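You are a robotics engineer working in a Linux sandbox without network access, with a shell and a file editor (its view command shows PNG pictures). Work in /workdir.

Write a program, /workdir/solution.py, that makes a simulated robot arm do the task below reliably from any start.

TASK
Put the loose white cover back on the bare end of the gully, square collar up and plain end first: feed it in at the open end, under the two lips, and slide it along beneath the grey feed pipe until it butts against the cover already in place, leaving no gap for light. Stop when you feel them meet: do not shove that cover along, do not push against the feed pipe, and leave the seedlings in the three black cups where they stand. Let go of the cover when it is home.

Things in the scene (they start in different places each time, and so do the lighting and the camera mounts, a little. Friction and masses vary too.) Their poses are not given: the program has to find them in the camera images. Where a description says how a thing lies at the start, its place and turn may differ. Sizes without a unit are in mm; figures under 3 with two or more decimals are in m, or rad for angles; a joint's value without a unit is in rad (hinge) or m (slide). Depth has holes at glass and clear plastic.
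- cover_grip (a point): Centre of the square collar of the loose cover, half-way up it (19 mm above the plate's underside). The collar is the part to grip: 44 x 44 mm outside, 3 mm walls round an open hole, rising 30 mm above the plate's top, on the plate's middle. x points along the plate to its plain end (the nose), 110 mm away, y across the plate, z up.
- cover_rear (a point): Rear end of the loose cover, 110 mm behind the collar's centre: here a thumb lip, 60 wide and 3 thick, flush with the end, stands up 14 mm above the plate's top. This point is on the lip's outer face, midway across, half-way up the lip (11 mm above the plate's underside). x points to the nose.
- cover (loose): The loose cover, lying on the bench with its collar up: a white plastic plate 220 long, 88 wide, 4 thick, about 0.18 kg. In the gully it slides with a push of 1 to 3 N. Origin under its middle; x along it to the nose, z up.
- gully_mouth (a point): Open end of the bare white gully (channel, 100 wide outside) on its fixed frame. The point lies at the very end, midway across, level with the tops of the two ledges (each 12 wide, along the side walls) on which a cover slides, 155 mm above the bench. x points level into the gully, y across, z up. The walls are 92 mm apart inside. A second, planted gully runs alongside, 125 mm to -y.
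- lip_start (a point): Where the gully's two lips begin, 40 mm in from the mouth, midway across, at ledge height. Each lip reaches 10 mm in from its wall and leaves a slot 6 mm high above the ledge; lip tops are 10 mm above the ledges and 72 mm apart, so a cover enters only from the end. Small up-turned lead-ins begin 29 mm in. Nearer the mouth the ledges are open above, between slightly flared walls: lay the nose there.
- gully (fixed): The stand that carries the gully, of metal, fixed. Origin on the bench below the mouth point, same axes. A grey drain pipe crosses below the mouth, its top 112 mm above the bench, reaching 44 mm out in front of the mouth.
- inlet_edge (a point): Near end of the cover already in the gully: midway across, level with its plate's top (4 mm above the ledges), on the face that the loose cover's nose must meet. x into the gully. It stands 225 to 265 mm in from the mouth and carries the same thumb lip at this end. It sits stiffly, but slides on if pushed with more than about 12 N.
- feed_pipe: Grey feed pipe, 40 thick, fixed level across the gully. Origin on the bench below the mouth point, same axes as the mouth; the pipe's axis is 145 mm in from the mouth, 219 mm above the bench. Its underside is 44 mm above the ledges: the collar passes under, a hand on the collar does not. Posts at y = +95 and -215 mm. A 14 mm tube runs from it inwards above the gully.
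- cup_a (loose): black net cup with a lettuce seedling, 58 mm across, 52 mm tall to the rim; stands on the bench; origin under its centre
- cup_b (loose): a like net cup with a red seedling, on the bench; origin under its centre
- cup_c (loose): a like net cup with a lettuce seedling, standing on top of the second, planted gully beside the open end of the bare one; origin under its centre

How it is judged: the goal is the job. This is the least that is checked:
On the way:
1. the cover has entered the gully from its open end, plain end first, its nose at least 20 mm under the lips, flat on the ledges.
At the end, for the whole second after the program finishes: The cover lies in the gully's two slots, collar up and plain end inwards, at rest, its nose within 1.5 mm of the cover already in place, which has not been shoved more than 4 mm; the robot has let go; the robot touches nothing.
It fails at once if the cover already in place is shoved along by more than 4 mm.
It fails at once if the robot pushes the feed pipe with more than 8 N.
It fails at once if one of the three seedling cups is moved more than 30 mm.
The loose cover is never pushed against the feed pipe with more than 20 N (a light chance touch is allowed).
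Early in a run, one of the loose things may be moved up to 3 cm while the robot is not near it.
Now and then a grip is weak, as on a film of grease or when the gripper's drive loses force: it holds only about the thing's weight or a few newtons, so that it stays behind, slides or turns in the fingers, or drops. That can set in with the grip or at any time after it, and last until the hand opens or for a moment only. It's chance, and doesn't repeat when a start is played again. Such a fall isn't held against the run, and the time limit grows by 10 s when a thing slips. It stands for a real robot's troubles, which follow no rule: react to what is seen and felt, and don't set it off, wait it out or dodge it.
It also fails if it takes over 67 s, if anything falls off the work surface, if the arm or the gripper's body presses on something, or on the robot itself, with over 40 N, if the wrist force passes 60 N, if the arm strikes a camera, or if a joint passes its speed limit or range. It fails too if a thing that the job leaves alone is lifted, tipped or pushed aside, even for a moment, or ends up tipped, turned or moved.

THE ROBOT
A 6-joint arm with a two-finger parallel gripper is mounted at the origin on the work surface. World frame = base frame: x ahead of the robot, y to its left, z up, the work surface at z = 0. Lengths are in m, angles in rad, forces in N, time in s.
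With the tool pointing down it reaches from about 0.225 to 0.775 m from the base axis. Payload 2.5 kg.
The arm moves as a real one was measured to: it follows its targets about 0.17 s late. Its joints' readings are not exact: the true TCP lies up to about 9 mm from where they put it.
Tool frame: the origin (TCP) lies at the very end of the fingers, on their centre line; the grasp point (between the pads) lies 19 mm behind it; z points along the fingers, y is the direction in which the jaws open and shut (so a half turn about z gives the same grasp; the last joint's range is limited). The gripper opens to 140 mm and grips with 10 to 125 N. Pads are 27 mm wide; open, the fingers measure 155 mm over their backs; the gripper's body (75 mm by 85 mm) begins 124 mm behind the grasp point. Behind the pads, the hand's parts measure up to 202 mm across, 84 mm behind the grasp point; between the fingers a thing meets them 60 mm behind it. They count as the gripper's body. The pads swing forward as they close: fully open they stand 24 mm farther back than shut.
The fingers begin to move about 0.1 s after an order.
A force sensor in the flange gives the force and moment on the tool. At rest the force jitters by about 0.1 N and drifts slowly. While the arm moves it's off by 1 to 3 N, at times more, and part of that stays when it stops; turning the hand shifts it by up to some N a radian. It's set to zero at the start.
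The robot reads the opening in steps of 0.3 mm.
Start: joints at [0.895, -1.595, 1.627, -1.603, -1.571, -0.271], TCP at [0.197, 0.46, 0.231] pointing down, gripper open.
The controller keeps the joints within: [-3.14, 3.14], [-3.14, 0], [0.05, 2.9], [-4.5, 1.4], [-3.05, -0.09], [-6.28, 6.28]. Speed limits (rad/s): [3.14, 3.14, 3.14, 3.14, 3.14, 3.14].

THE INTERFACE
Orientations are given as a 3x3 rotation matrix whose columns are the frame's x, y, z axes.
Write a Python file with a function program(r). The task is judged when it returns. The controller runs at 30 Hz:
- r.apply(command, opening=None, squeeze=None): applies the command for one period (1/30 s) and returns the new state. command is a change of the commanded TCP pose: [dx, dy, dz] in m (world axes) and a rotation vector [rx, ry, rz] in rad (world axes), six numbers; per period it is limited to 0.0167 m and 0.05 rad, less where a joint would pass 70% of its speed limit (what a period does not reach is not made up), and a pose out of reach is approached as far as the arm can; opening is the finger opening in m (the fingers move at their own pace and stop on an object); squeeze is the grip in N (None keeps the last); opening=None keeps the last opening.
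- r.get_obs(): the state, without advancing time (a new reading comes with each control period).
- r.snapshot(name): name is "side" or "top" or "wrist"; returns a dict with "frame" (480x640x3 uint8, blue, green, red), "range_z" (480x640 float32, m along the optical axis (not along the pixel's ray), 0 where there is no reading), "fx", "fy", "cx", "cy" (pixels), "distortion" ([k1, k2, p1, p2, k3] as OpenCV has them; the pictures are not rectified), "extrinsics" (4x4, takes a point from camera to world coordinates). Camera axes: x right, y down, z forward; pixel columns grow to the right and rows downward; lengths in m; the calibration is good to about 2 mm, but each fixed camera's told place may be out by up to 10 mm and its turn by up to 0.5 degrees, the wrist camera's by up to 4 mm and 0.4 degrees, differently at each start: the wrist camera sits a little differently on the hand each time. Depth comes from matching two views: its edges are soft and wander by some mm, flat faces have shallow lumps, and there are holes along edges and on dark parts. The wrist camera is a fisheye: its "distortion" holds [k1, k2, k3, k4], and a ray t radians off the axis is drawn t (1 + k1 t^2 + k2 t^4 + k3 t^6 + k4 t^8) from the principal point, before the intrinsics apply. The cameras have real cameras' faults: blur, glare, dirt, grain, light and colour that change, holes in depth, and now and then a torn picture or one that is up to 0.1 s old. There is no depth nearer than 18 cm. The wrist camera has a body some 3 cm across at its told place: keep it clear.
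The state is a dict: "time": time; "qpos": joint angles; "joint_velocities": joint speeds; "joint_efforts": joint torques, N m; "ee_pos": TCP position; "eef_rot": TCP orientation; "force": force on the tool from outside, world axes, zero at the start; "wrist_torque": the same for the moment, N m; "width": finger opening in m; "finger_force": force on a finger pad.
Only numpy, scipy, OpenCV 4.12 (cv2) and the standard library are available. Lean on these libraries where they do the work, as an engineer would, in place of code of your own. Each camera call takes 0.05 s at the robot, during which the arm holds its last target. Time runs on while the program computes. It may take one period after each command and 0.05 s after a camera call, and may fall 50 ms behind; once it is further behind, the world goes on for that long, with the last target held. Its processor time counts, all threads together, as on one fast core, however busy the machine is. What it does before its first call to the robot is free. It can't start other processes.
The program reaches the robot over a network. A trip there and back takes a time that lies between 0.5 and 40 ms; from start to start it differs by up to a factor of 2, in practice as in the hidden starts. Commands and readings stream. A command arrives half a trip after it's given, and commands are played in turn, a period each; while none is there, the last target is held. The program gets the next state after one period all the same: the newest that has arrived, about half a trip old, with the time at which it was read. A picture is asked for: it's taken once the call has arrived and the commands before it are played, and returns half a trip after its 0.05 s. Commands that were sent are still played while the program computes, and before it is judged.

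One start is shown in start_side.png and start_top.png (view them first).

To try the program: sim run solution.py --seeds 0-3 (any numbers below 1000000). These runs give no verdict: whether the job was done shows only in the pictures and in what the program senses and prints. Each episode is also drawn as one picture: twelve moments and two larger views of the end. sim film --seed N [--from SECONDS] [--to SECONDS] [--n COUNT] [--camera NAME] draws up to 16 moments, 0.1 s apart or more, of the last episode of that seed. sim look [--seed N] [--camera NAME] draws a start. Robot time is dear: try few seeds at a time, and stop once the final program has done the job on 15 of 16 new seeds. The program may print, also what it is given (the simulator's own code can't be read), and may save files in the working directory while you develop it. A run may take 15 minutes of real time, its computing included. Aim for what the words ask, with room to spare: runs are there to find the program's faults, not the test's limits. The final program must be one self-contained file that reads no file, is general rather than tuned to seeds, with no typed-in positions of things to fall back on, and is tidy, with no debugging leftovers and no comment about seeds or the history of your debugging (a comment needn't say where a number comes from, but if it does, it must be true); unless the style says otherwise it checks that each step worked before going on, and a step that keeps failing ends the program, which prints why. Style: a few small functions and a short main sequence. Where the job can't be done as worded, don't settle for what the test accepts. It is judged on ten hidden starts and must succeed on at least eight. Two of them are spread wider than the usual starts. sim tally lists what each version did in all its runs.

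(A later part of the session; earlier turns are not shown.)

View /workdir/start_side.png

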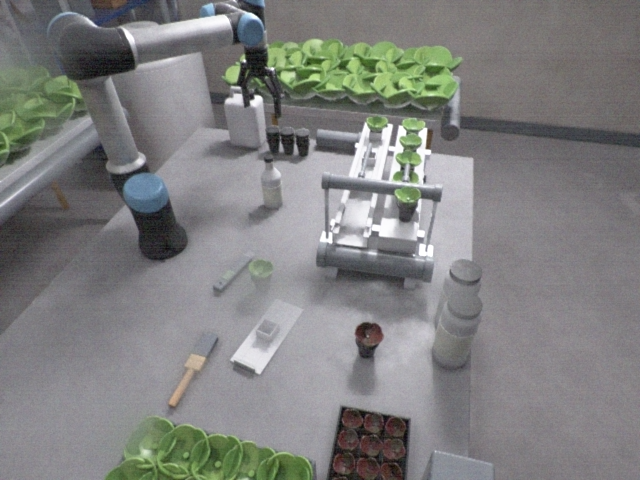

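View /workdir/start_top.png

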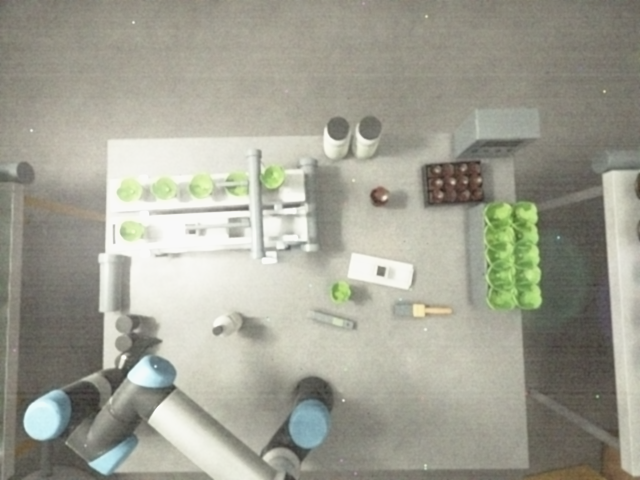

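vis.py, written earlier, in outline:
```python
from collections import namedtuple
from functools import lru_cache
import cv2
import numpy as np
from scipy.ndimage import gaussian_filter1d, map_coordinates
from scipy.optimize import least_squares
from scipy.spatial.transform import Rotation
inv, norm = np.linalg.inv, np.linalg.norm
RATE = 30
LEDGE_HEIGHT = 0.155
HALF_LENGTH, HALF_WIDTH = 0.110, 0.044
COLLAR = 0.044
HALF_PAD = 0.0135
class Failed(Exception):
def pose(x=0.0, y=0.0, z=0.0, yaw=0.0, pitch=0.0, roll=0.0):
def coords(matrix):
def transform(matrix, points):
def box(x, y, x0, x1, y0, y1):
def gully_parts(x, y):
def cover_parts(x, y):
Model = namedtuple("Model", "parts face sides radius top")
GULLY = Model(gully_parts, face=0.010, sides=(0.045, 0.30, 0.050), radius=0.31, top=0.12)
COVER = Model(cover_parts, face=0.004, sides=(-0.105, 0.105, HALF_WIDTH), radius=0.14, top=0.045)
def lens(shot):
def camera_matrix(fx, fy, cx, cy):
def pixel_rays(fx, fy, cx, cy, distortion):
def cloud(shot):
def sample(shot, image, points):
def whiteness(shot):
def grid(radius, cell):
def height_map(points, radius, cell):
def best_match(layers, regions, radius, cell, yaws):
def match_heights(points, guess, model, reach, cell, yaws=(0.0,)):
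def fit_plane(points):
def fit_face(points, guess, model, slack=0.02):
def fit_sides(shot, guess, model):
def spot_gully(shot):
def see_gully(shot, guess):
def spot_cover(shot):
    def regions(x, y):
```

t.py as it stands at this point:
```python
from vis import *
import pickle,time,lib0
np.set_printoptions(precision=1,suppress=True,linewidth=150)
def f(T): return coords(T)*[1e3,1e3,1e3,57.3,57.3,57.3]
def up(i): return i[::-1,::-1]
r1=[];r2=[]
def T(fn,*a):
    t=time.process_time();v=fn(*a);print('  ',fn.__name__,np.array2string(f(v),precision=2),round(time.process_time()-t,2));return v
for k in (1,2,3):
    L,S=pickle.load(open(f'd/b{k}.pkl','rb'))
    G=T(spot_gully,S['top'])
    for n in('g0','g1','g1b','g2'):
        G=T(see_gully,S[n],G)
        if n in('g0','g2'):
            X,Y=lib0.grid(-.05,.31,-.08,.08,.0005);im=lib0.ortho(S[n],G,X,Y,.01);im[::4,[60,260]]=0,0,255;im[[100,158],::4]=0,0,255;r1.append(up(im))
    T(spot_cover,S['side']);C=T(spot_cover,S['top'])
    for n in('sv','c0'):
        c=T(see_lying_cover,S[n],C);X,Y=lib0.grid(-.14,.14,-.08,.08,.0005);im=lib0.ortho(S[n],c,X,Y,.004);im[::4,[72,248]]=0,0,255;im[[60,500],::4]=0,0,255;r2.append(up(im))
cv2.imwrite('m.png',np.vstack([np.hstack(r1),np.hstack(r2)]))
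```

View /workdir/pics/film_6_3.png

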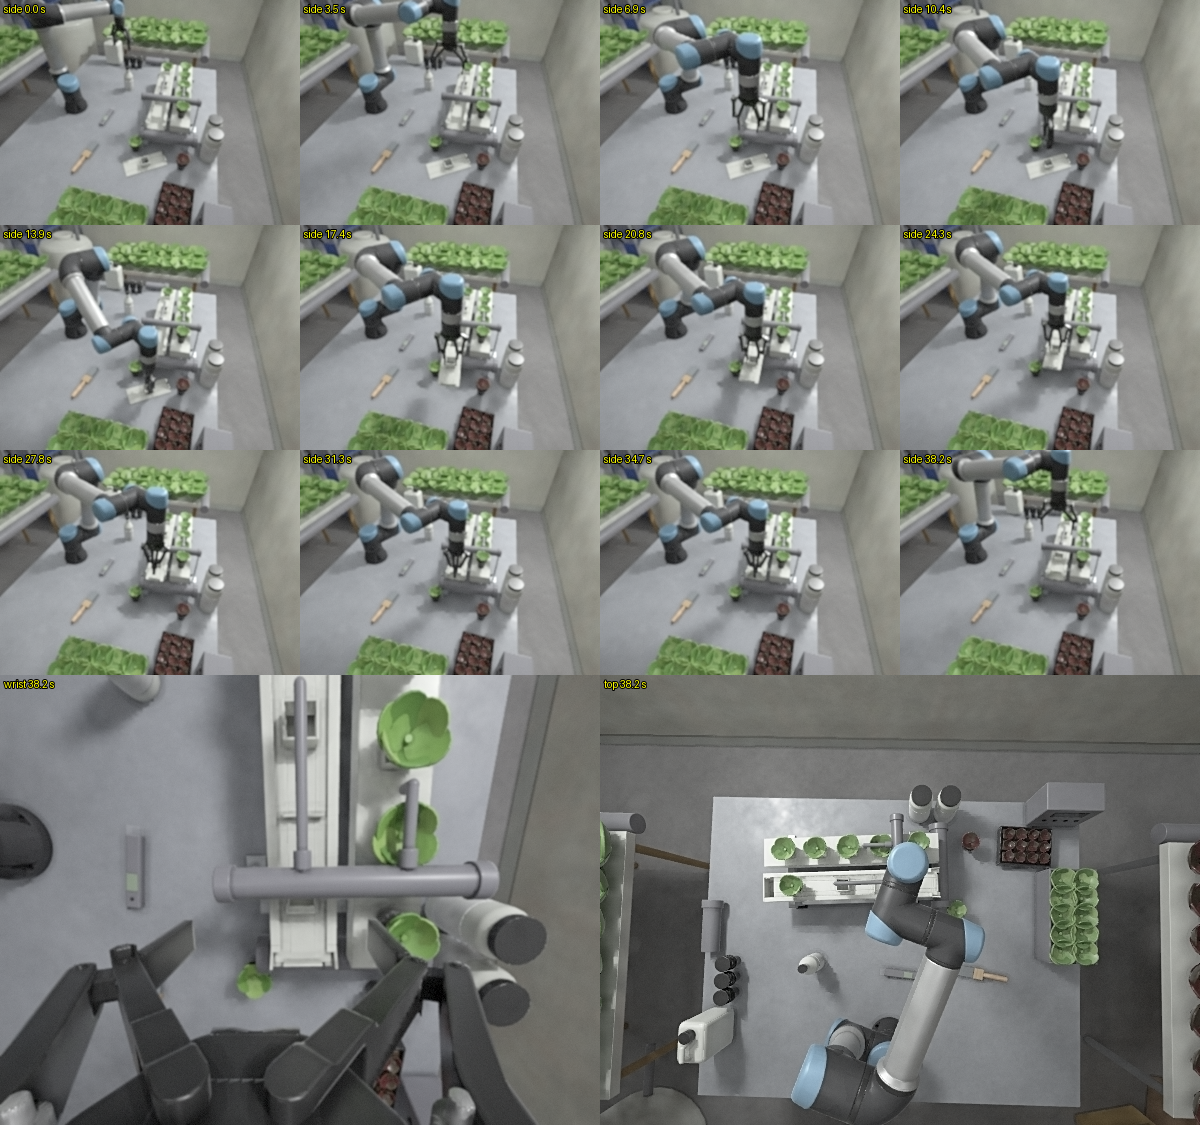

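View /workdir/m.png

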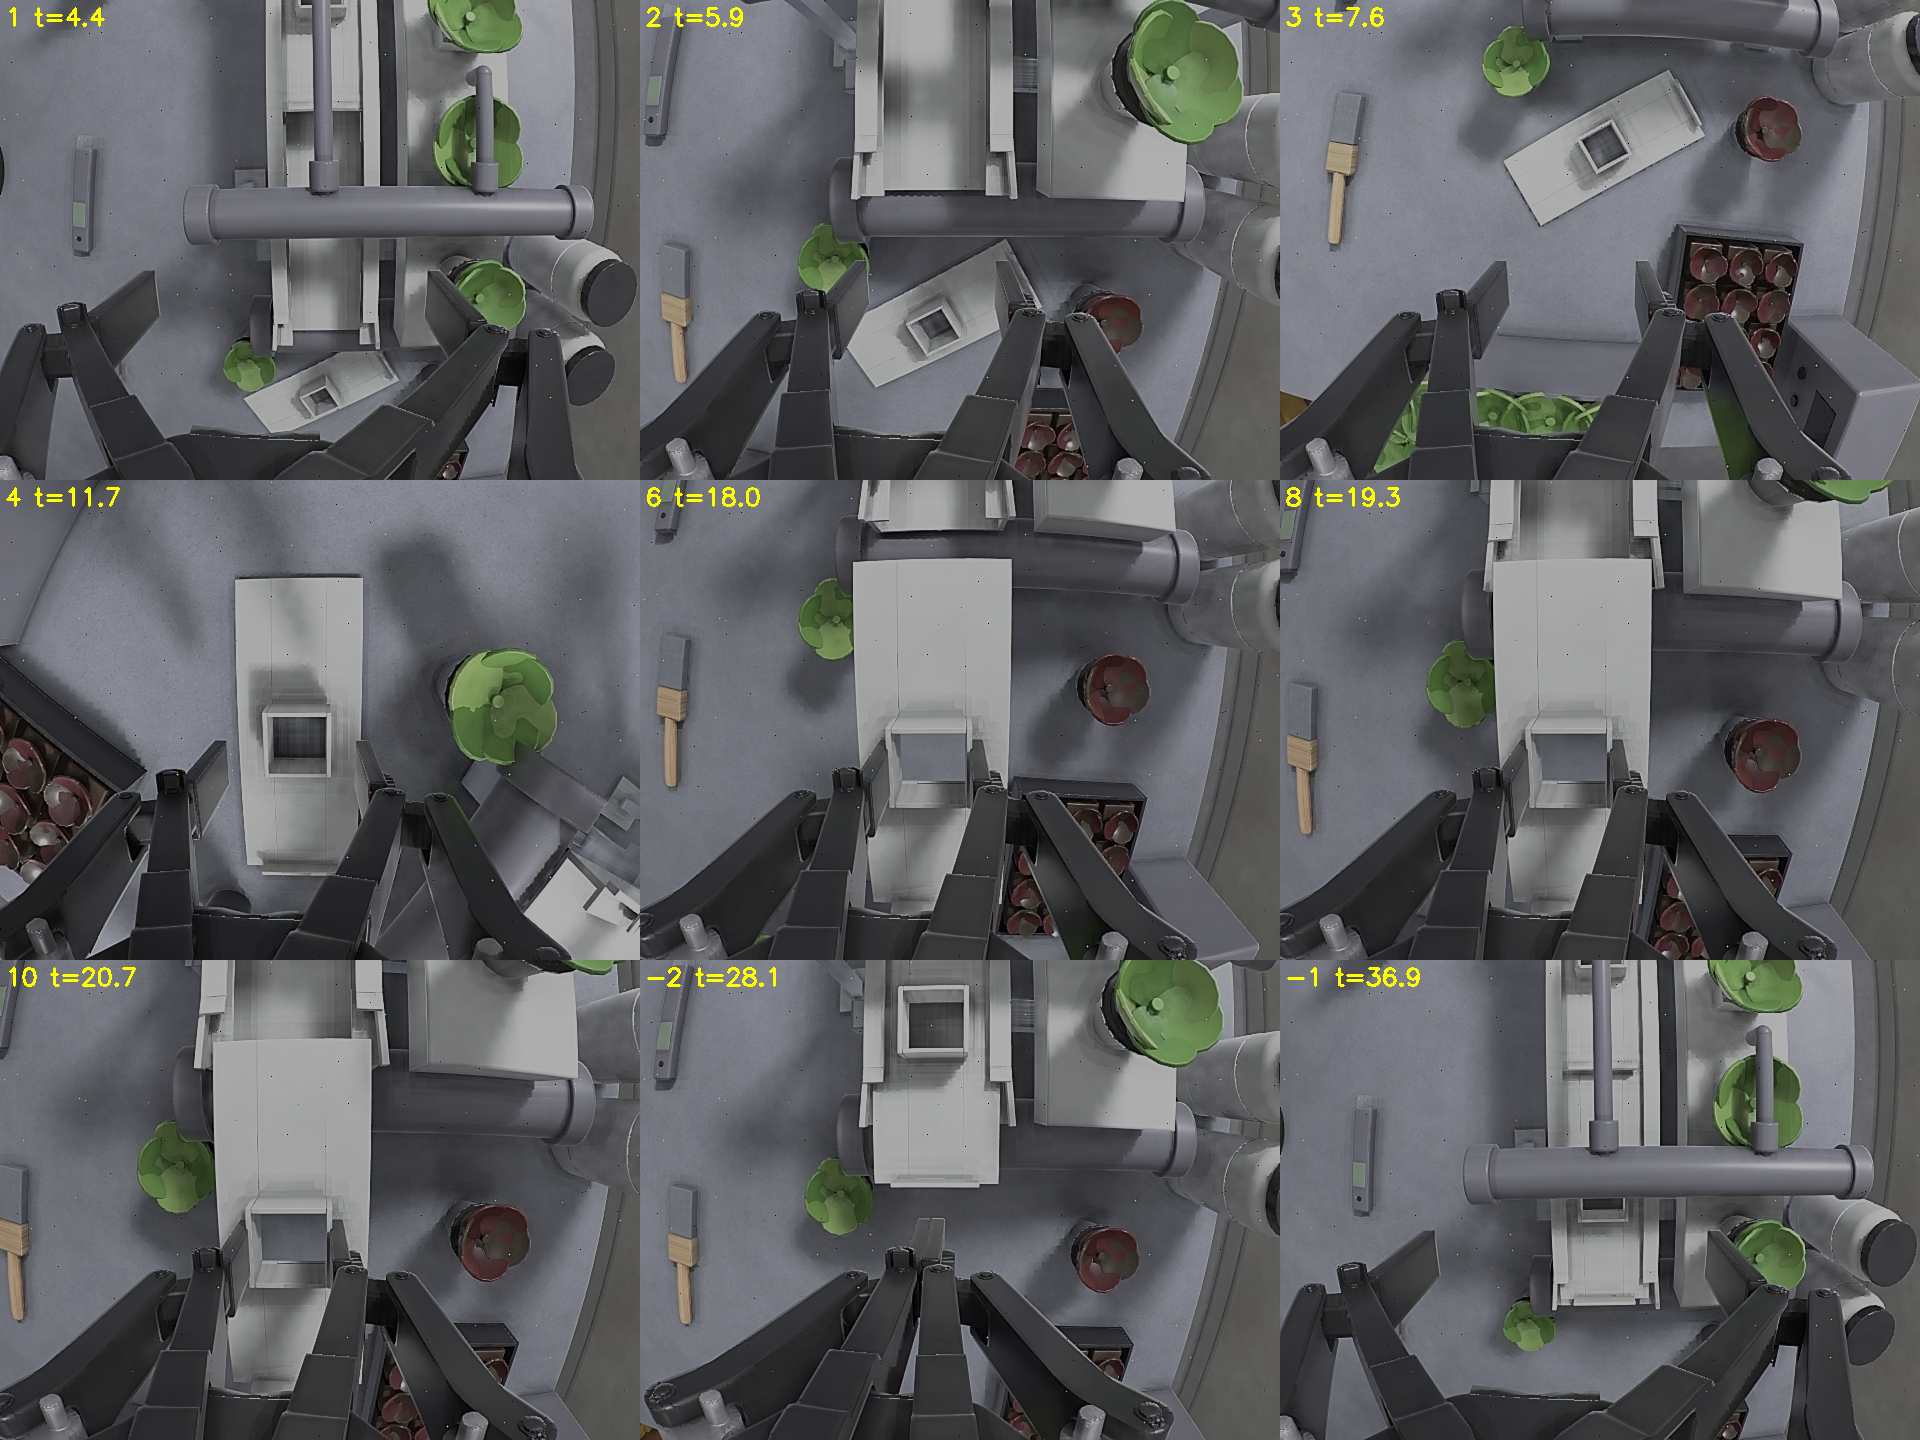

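```bash
cd /workdir; cat > t.py <<'E'
from vis import *
import pickle,lib0
np.set_printoptions(precision=2,suppress=True,linewidth=170)
R=[]
for k in (4,5):
    L,S=pickle.load(open(f'd/r{k}.pkl','rb'))
    G=see_gully(S[1][2],spot_gully(S[0][2]))
    for s in S[1][2],S[-1][2]:
        x,y,z=transform(inv(G),cloud(s)).T
        for a,b in((.21,.28),(-.02,.07)):
            m=box(x,abs(y),a,b,.016,.028)&(z>.009)&(z<.022);print(m.sum(),np.percentile(x[m],[10,50,90])*1e3 if m.sum() else '')
        X,Y=lib0.grid(-.02,.29,-.06,.06,.00025);R.append(lib0.ortho(s,G,X,Y,.004)[::-1,::-1])
    see_lying_cover(S[1][2],G@pose(.3,.2));see_lying_cover(S[-2][2],G@pose(-.2));see_lying_cover(S[-1][2],G@pose(-.1))
    for n,o,s in S:
        print(round(o['time'],1),abs(o['joint_velocities']).max().round(4),end=' | ')
    print()
for c,op,o in L[300::8]: print(round(o['time'],2),transform(inv(G),o['ee_pos'])*1e3,o['force']@G[:3,:3],round(o['width']*1e3,1),round(o['finger_force'],1))
cv2.imwrite('m.png',np.hstack(R))
E
python3 t.py
```

View /workdir/m.png

```text
spot 0.9087599515914917
gully 0.6742992401123047
134 [250.93 253.2  255.96]
0 
127 [250.99 253.36 255.97]
137 [30.9  33.46 34.54]
lying 0.17522214353084564
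lying 0.2217639535665512
lying 0.1757712960243225
Traceback (most recent call last):
  File "/workdir/t.py", line 13, in <module>
    see_lying_cover(S[1][2],G@pose(.3,.2));see_lying_cover(S[-2][2],G@pose(-.2));see_lying_cover(S[-1][2],G@pose(-.1))
                                                                                 ~~~~~~~~~~~~~~~^^^^^^^^^^^^^^^^^^^^^^
  File "/workdir/vis.py", line 231, in see_lying_cover
    return fit_sides(shot, fit_face(points, cover, COVER), COVER)
                           ~~~~~~~~^^^^^^^^^^^^^^^^^^^^^^
  File "/workdir/vis.py", line 165, in fit_face
    return face @ fit_plane(local[model.parts(local[:, 0], local[:, 1])[0][0]]) @ pose(z=-model.face)
                  ~~~~~~~~~^^^^^^^^^^^^^^^^^^^^^^^^^^^^^^^^^^^^^^^^^^^^^^^^^^^^
  File "/workdir/vis.py", line 152, in fit_plane
    raise Failed("a surface is not where it was expected")
vis.Failed: a surface is not where it was expected
```

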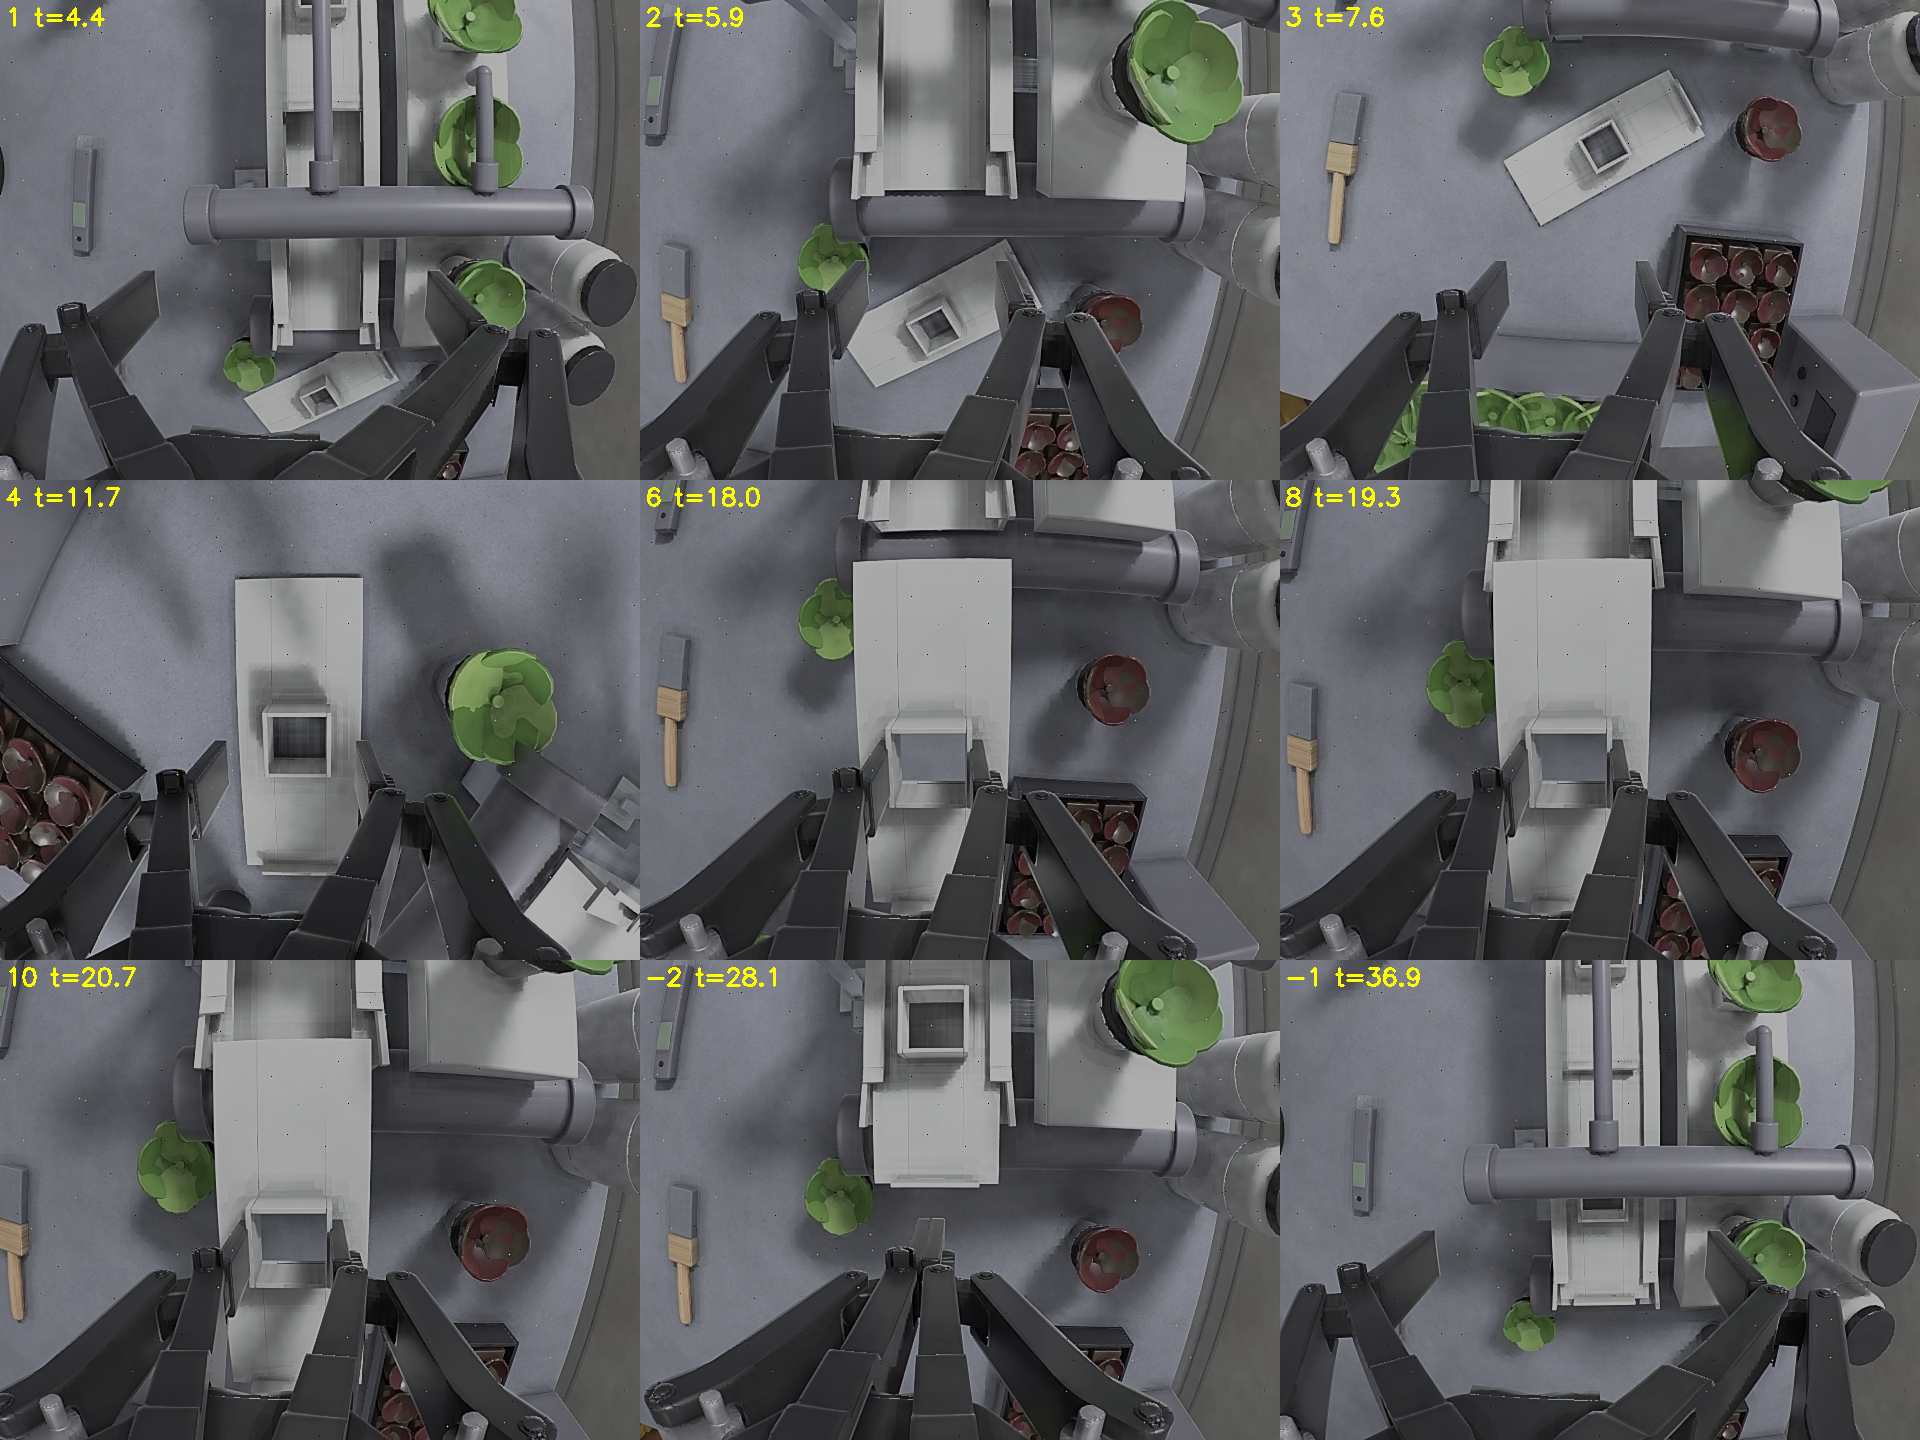

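```bash
cd /workdir; sed -i '/see_lying_cover/d' t.py; python3 t.py
```

View /workdir/m.png

```text
spot 0.9087599515914917
gully 0.6742992401123047
134 [250.93 253.2  255.96]
0 
127 [250.99 253.36 255.97]
137 [30.9  33.46 34.54]
0.1 0.0006 | 3.9 0.0018 | 5.4 0.0031 | 7.8 0.0019 | 10.8 0.0049 | 13.2 0.0004 | 15.9 0.0038 | 16.1 0.0017 | 17.3 0.0016 | 17.4 0.0008 | 18.6 0.0008 | 19.9 0.0008 | 21.4 0.0006 | 26.1 0.0037 | 34.8 0.0007 | 
spot 0.9015992879867554
gully 0.6582203507423401
129 [230.86 231.99 234.02]
0 
163 [229.98 232.18 234.5 ]
115 [ 9.95 12.57 13.62]
0.1 0.0005 | 4.4 0.0021 | 5.9 0.0031 | 7.6 0.0028 | 11.7 0.0044 | 14.1 0.0006 | 18.0 0.0027 | 18.1 0.001 | 19.3 0.0016 | 19.5 0.001 | 20.7 0.0007 | 21.9 0.0005 | 23.4 0.0008 | 28.1 0.0032 | 36.9 0.0005 | 
12.4 [-153.61   11.05 -111.26] [-1.47  2.51  0.86] 69.8 0.0
12.67 [-152.59   10.02 -133.43] [-1.25  2.79  0.11] 69.8 0.0
12.93 [-152.09    9.56 -143.53] [-1.07  2.31 -0.53] 69.8 0.0
13.2 [-152.1     9.46 -144.35] [-1.38  2.75 -0.05] 69.8 0.0
13.47 [-152.13    9.36 -144.11] [-0.64  3.42  3.13] 41.7 51.7
13.73 [-152.14    9.36 -144.1 ] [-0.69  3.71  3.56] 41.7 51.7
14.0 [-152.14    9.36 -144.1 ] [-0.64  3.9   3.42] 41.7 51.7
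14.4 [-151.87    9.72 -142.21] [-1.78  2.78 -3.76] 41.7 51.2
14.67 [-152.39    9.26 -104.47] [-1.82  2.23 -4.03] 41.7 51.2
14.93 [-153.59    8.19  -30.35] [-1.91  3.95 -2.2 ] 41.7 51.2
15.2 [-154.18    7.77   38.3 ] [-1.52  2.78 -0.99] 41.7 51.2
15.47 [-153.99    8.04   63.55] [-1.26  2.53 -2.9 ] 41.7 51.2
15.73 [-153.68    7.91   65.34] [-1.82  1.97 -2.86] 41.7 51.2
16.0 [-153.24    7.27   65.59] [-1.37  2.1  -3.33] 41.7 51.2
16.27 [-152.62    6.32   65.87] [-0.48  2.35 -1.9 ] 41.7 51.2
16.53 [-151.88    5.2    66.17] [-0.4   2.59 -3.  ] 41.7 51.2
16.8 [-151.13    4.06   66.52] [ 0.45  1.33 -3.73] 41.7 51.2
17.07 [-150.47    3.07   66.78] [ 0.66  1.69 -2.27] 41.7 51.2
17.33 [-149.98    2.32   67.  ] [-0.38  1.14 -3.  ] 41.7 51.2
17.6 [-149.74    1.95   67.1 ] [ 0.28  0.76 -2.47] 41.7 51.2
17.87 [-149.7     1.9    67.12] [ 0.17  0.96 -2.66] 41.7 51.2
18.4 [-148.13    1.9    66.02] [-0.84  1.06 -2.2 ] 41.7 51.2
18.67 [-126.64    1.73   51.95] [ 0.64  1.52 -1.92] 41.7 51.2
18.93 [-100.85    1.81   35.21] [ 0.27  0.64 -2.5 ] 41.7 51.2
19.2 [-96.1    1.86  32.07] [-0.26  0.45 -2.65] 41.7 51.2
19.73 [-95.9    1.84  31.33] [-0.09  0.66 -1.62] 41.7 51.2
20.0 [-95.93   1.77  23.7 ] [ 0.85  0.99 -1.36] 41.7 51.2
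20.27 [-95.93   1.74  14.59] [-0.21  0.98 -2.57] 41.7 51.2
20.53 [-95.96   1.7   12.93] [ 0.6   0.97 -2.41] 41.7 51.2
20.93 [-95.44   1.7   12.82] [-0.06  0.38 -1.88] 41.7 51.2
21.2 [-88.     1.69  12.77] [ 0.06 -0.23 -2.44] 41.7 51.2
21.47 [-78.37   1.64  12.78] [ 0.7   0.68 -2.43] 41.7 51.2
21.73 [-76.09   1.65  12.75] [-0.23  0.41 -2.31] 41.7 51.2
22.14 [-75.78   1.65  12.73] [-0.6   0.69 -2.63] 41.7 51.2
22.41 [-70.66   1.66  12.7 ] [-0.01  1.08 -2.15] 41.7 51.2
22.68 [-59.53   1.62  12.66] [-0.84  1.18 -2.27] 41.7 51.2
22.94 [-49.38   1.6   12.62] [-0.01  0.27 -1.53] 41.7 51.2
23.21 [-46.17   1.6   12.61] [-0.03  0.42 -2.36] 41.7 51.2
23.62 [-45.96   1.61  12.6 ] [-0.03  0.31 -2.63] 41.7 51.2
23.88 [-42.47   1.61  12.56] [ 0.18  0.52 -2.12] 41.7 51.2
24.15 [-29.89   1.61  12.44] [-0.46  1.23 -2.7 ] 41.7 51.2
24.42 [-9.76  1.51 12.42] [-0.16  1.11 -2.68] 41.7 51.2
24.68 [14.33  1.44 12.31] [-1.08  0.04 -1.98] 41.7 51.2
24.95 [37.83  1.37 12.28] [-0.4   0.75 -0.75] 41.7 51.2
25.22 [56.4  1.3 12.3] [-0.74 -0.23 -1.09] 41.7 51.3
25.48 [66.69  1.27 12.33] [-2.08  0.52  0.06] 41.7 51.4
25.75 [68.62  1.28 12.33] [-1.67  0.66 -0.13] 41.7 51.4
26.02 [68.89  1.31 12.26] [-0.17  0.86 -0.61] 53.6 0.0
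26.28 [68.93  1.31 12.26] [-0.21  0.68 -0.63] 55.9 0.0
26.55 [68.97  1.35 12.34] [-0.38  0.82 -0.79] 55.9 0.0
26.82 [68.77  1.18 30.9 ] [ 0.12 -0.2  -0.97] 55.9 0.0
27.08 [67.73  0.78 58.77] [ 0.7   0.76 -0.34] 51.9 0.0
27.35 [30.97  0.67 64.42] [ 2.45  1.3  -0.09] 0.0 0.0
27.62 [-36.95   0.87  68.34] [-1.61 -1.29 -0.91] 0.0 0.0
27.88 [-58.46   1.38  69.48] [ 0.3   0.49 -0.12] 0.0 0.0
28.26 [-59.74   1.35  69.38] [ 0.39  0.83 -0.29] 0.0 0.0
28.52 [-61.6    1.21  52.31] [ 1.34  0.11 -0.06] 0.0 0.0
28.79 [-65.09   1.36  17.12] [0.13 0.15 0.54] 0.0 0.0
29.06 [-66.64   1.52   0.9 ] [ 0.34  0.52 -0.49] 0.0 0.0
29.32 [-66.79   1.47  -0.27] [0.51 0.88 0.01] 0.0 0.0
29.59 [-64.24   1.47  -0.35] [-0.09  0.47 -0.04] 0.0 0.0
29.86 [-53.65   1.44  -0.38] [-0.59  0.28 -0.46] 0.0 0.0
30.12 [-38.26   1.4   -0.39] [-2.04  0.16  0.31] 0.0 0.8
30.39 [-24.     1.3   -0.27] [-2.89  0.72  1.04] 0.0 1.2
30.66 [-16.53   1.3   -0.25] [-3.12  0.63  2.  ] 0.0 1.4
30.93 [-14.83   1.29  -0.24] [-3.06  0.57  2.09] 0.0 1.4
31.19 [-13.76   1.28  -0.24] [-2.87  0.62  2.08] 0.0 1.5
31.46 [-12.69   1.28  -0.23] [-3.17  0.31  2.13] 0.0 1.5
31.73 [-11.65   1.28  -0.23] [-3.29  0.03  2.25] 0.0 1.5
31.99 [-10.59   1.27  -0.22] [-3.42  0.41  2.18] 0.0 1.6
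32.26 [-9.54  1.26 -0.21] [-3.32  0.49  2.  ] 0.0 1.6
32.52 [-8.48  1.25 -0.21] [-3.76  0.84  2.21] 0.0 1.6
32.79 [-7.39  1.26 -0.23] [-3.12  0.76  2.42] 0.0 1.5
33.06 [-6.33  1.26 -0.25] [-3.17  0.23  2.37] 0.0 1.6
33.33 [-5.27  1.25 -0.24] [-3.33  0.31  2.34] 0.0 1.6
33.59 [-4.2   1.25 -0.24] [-3.47  0.38  2.2 ] 0.0 1.6
33.86 [-3.15  1.23 -0.22] [-3.07  0.41  2.39] 0.0 1.6
34.12 [-2.22  1.27 -0.29] [-5.83  0.53  1.26] 0.0 2.6
34.39 [-2.34  1.38 -0.28] [-3.58  1.58  2.12] -0.0 1.7
34.66 [-12.63   1.46   0.02] [ 0.08  0.26 -1.28] 0.0 0.0
34.92 [-15.08   1.13  37.42] [ 0.21 -0.3  -0.45] 0.0 0.0
35.19 [-15.21   0.49 106.64] [-0.25  1.66 -0.04] 0.0 0.0
35.46 [ -3.85   2.54 130.28] [-0.94  0.86 -1.06] 37.0 0.0
35.73 [ 59.29  10.21 145.31] [-0.68 -0.2   0.02] 103.7 0.0
35.99 [114.79  17.67 157.59] [1.14 0.54 0.78] 140.0 0.0
36.26 [122.66  19.   159.09] [ 0.05  0.95 -0.2 ] 140.0 0.0
36.52 [123.01  19.09 159.12] [-0.11  0.83 -0.36] 140.0 0.0
36.79 [123.05  19.09 159.12] [-0.11  0.79 -0.35] 140.0 0.0
```

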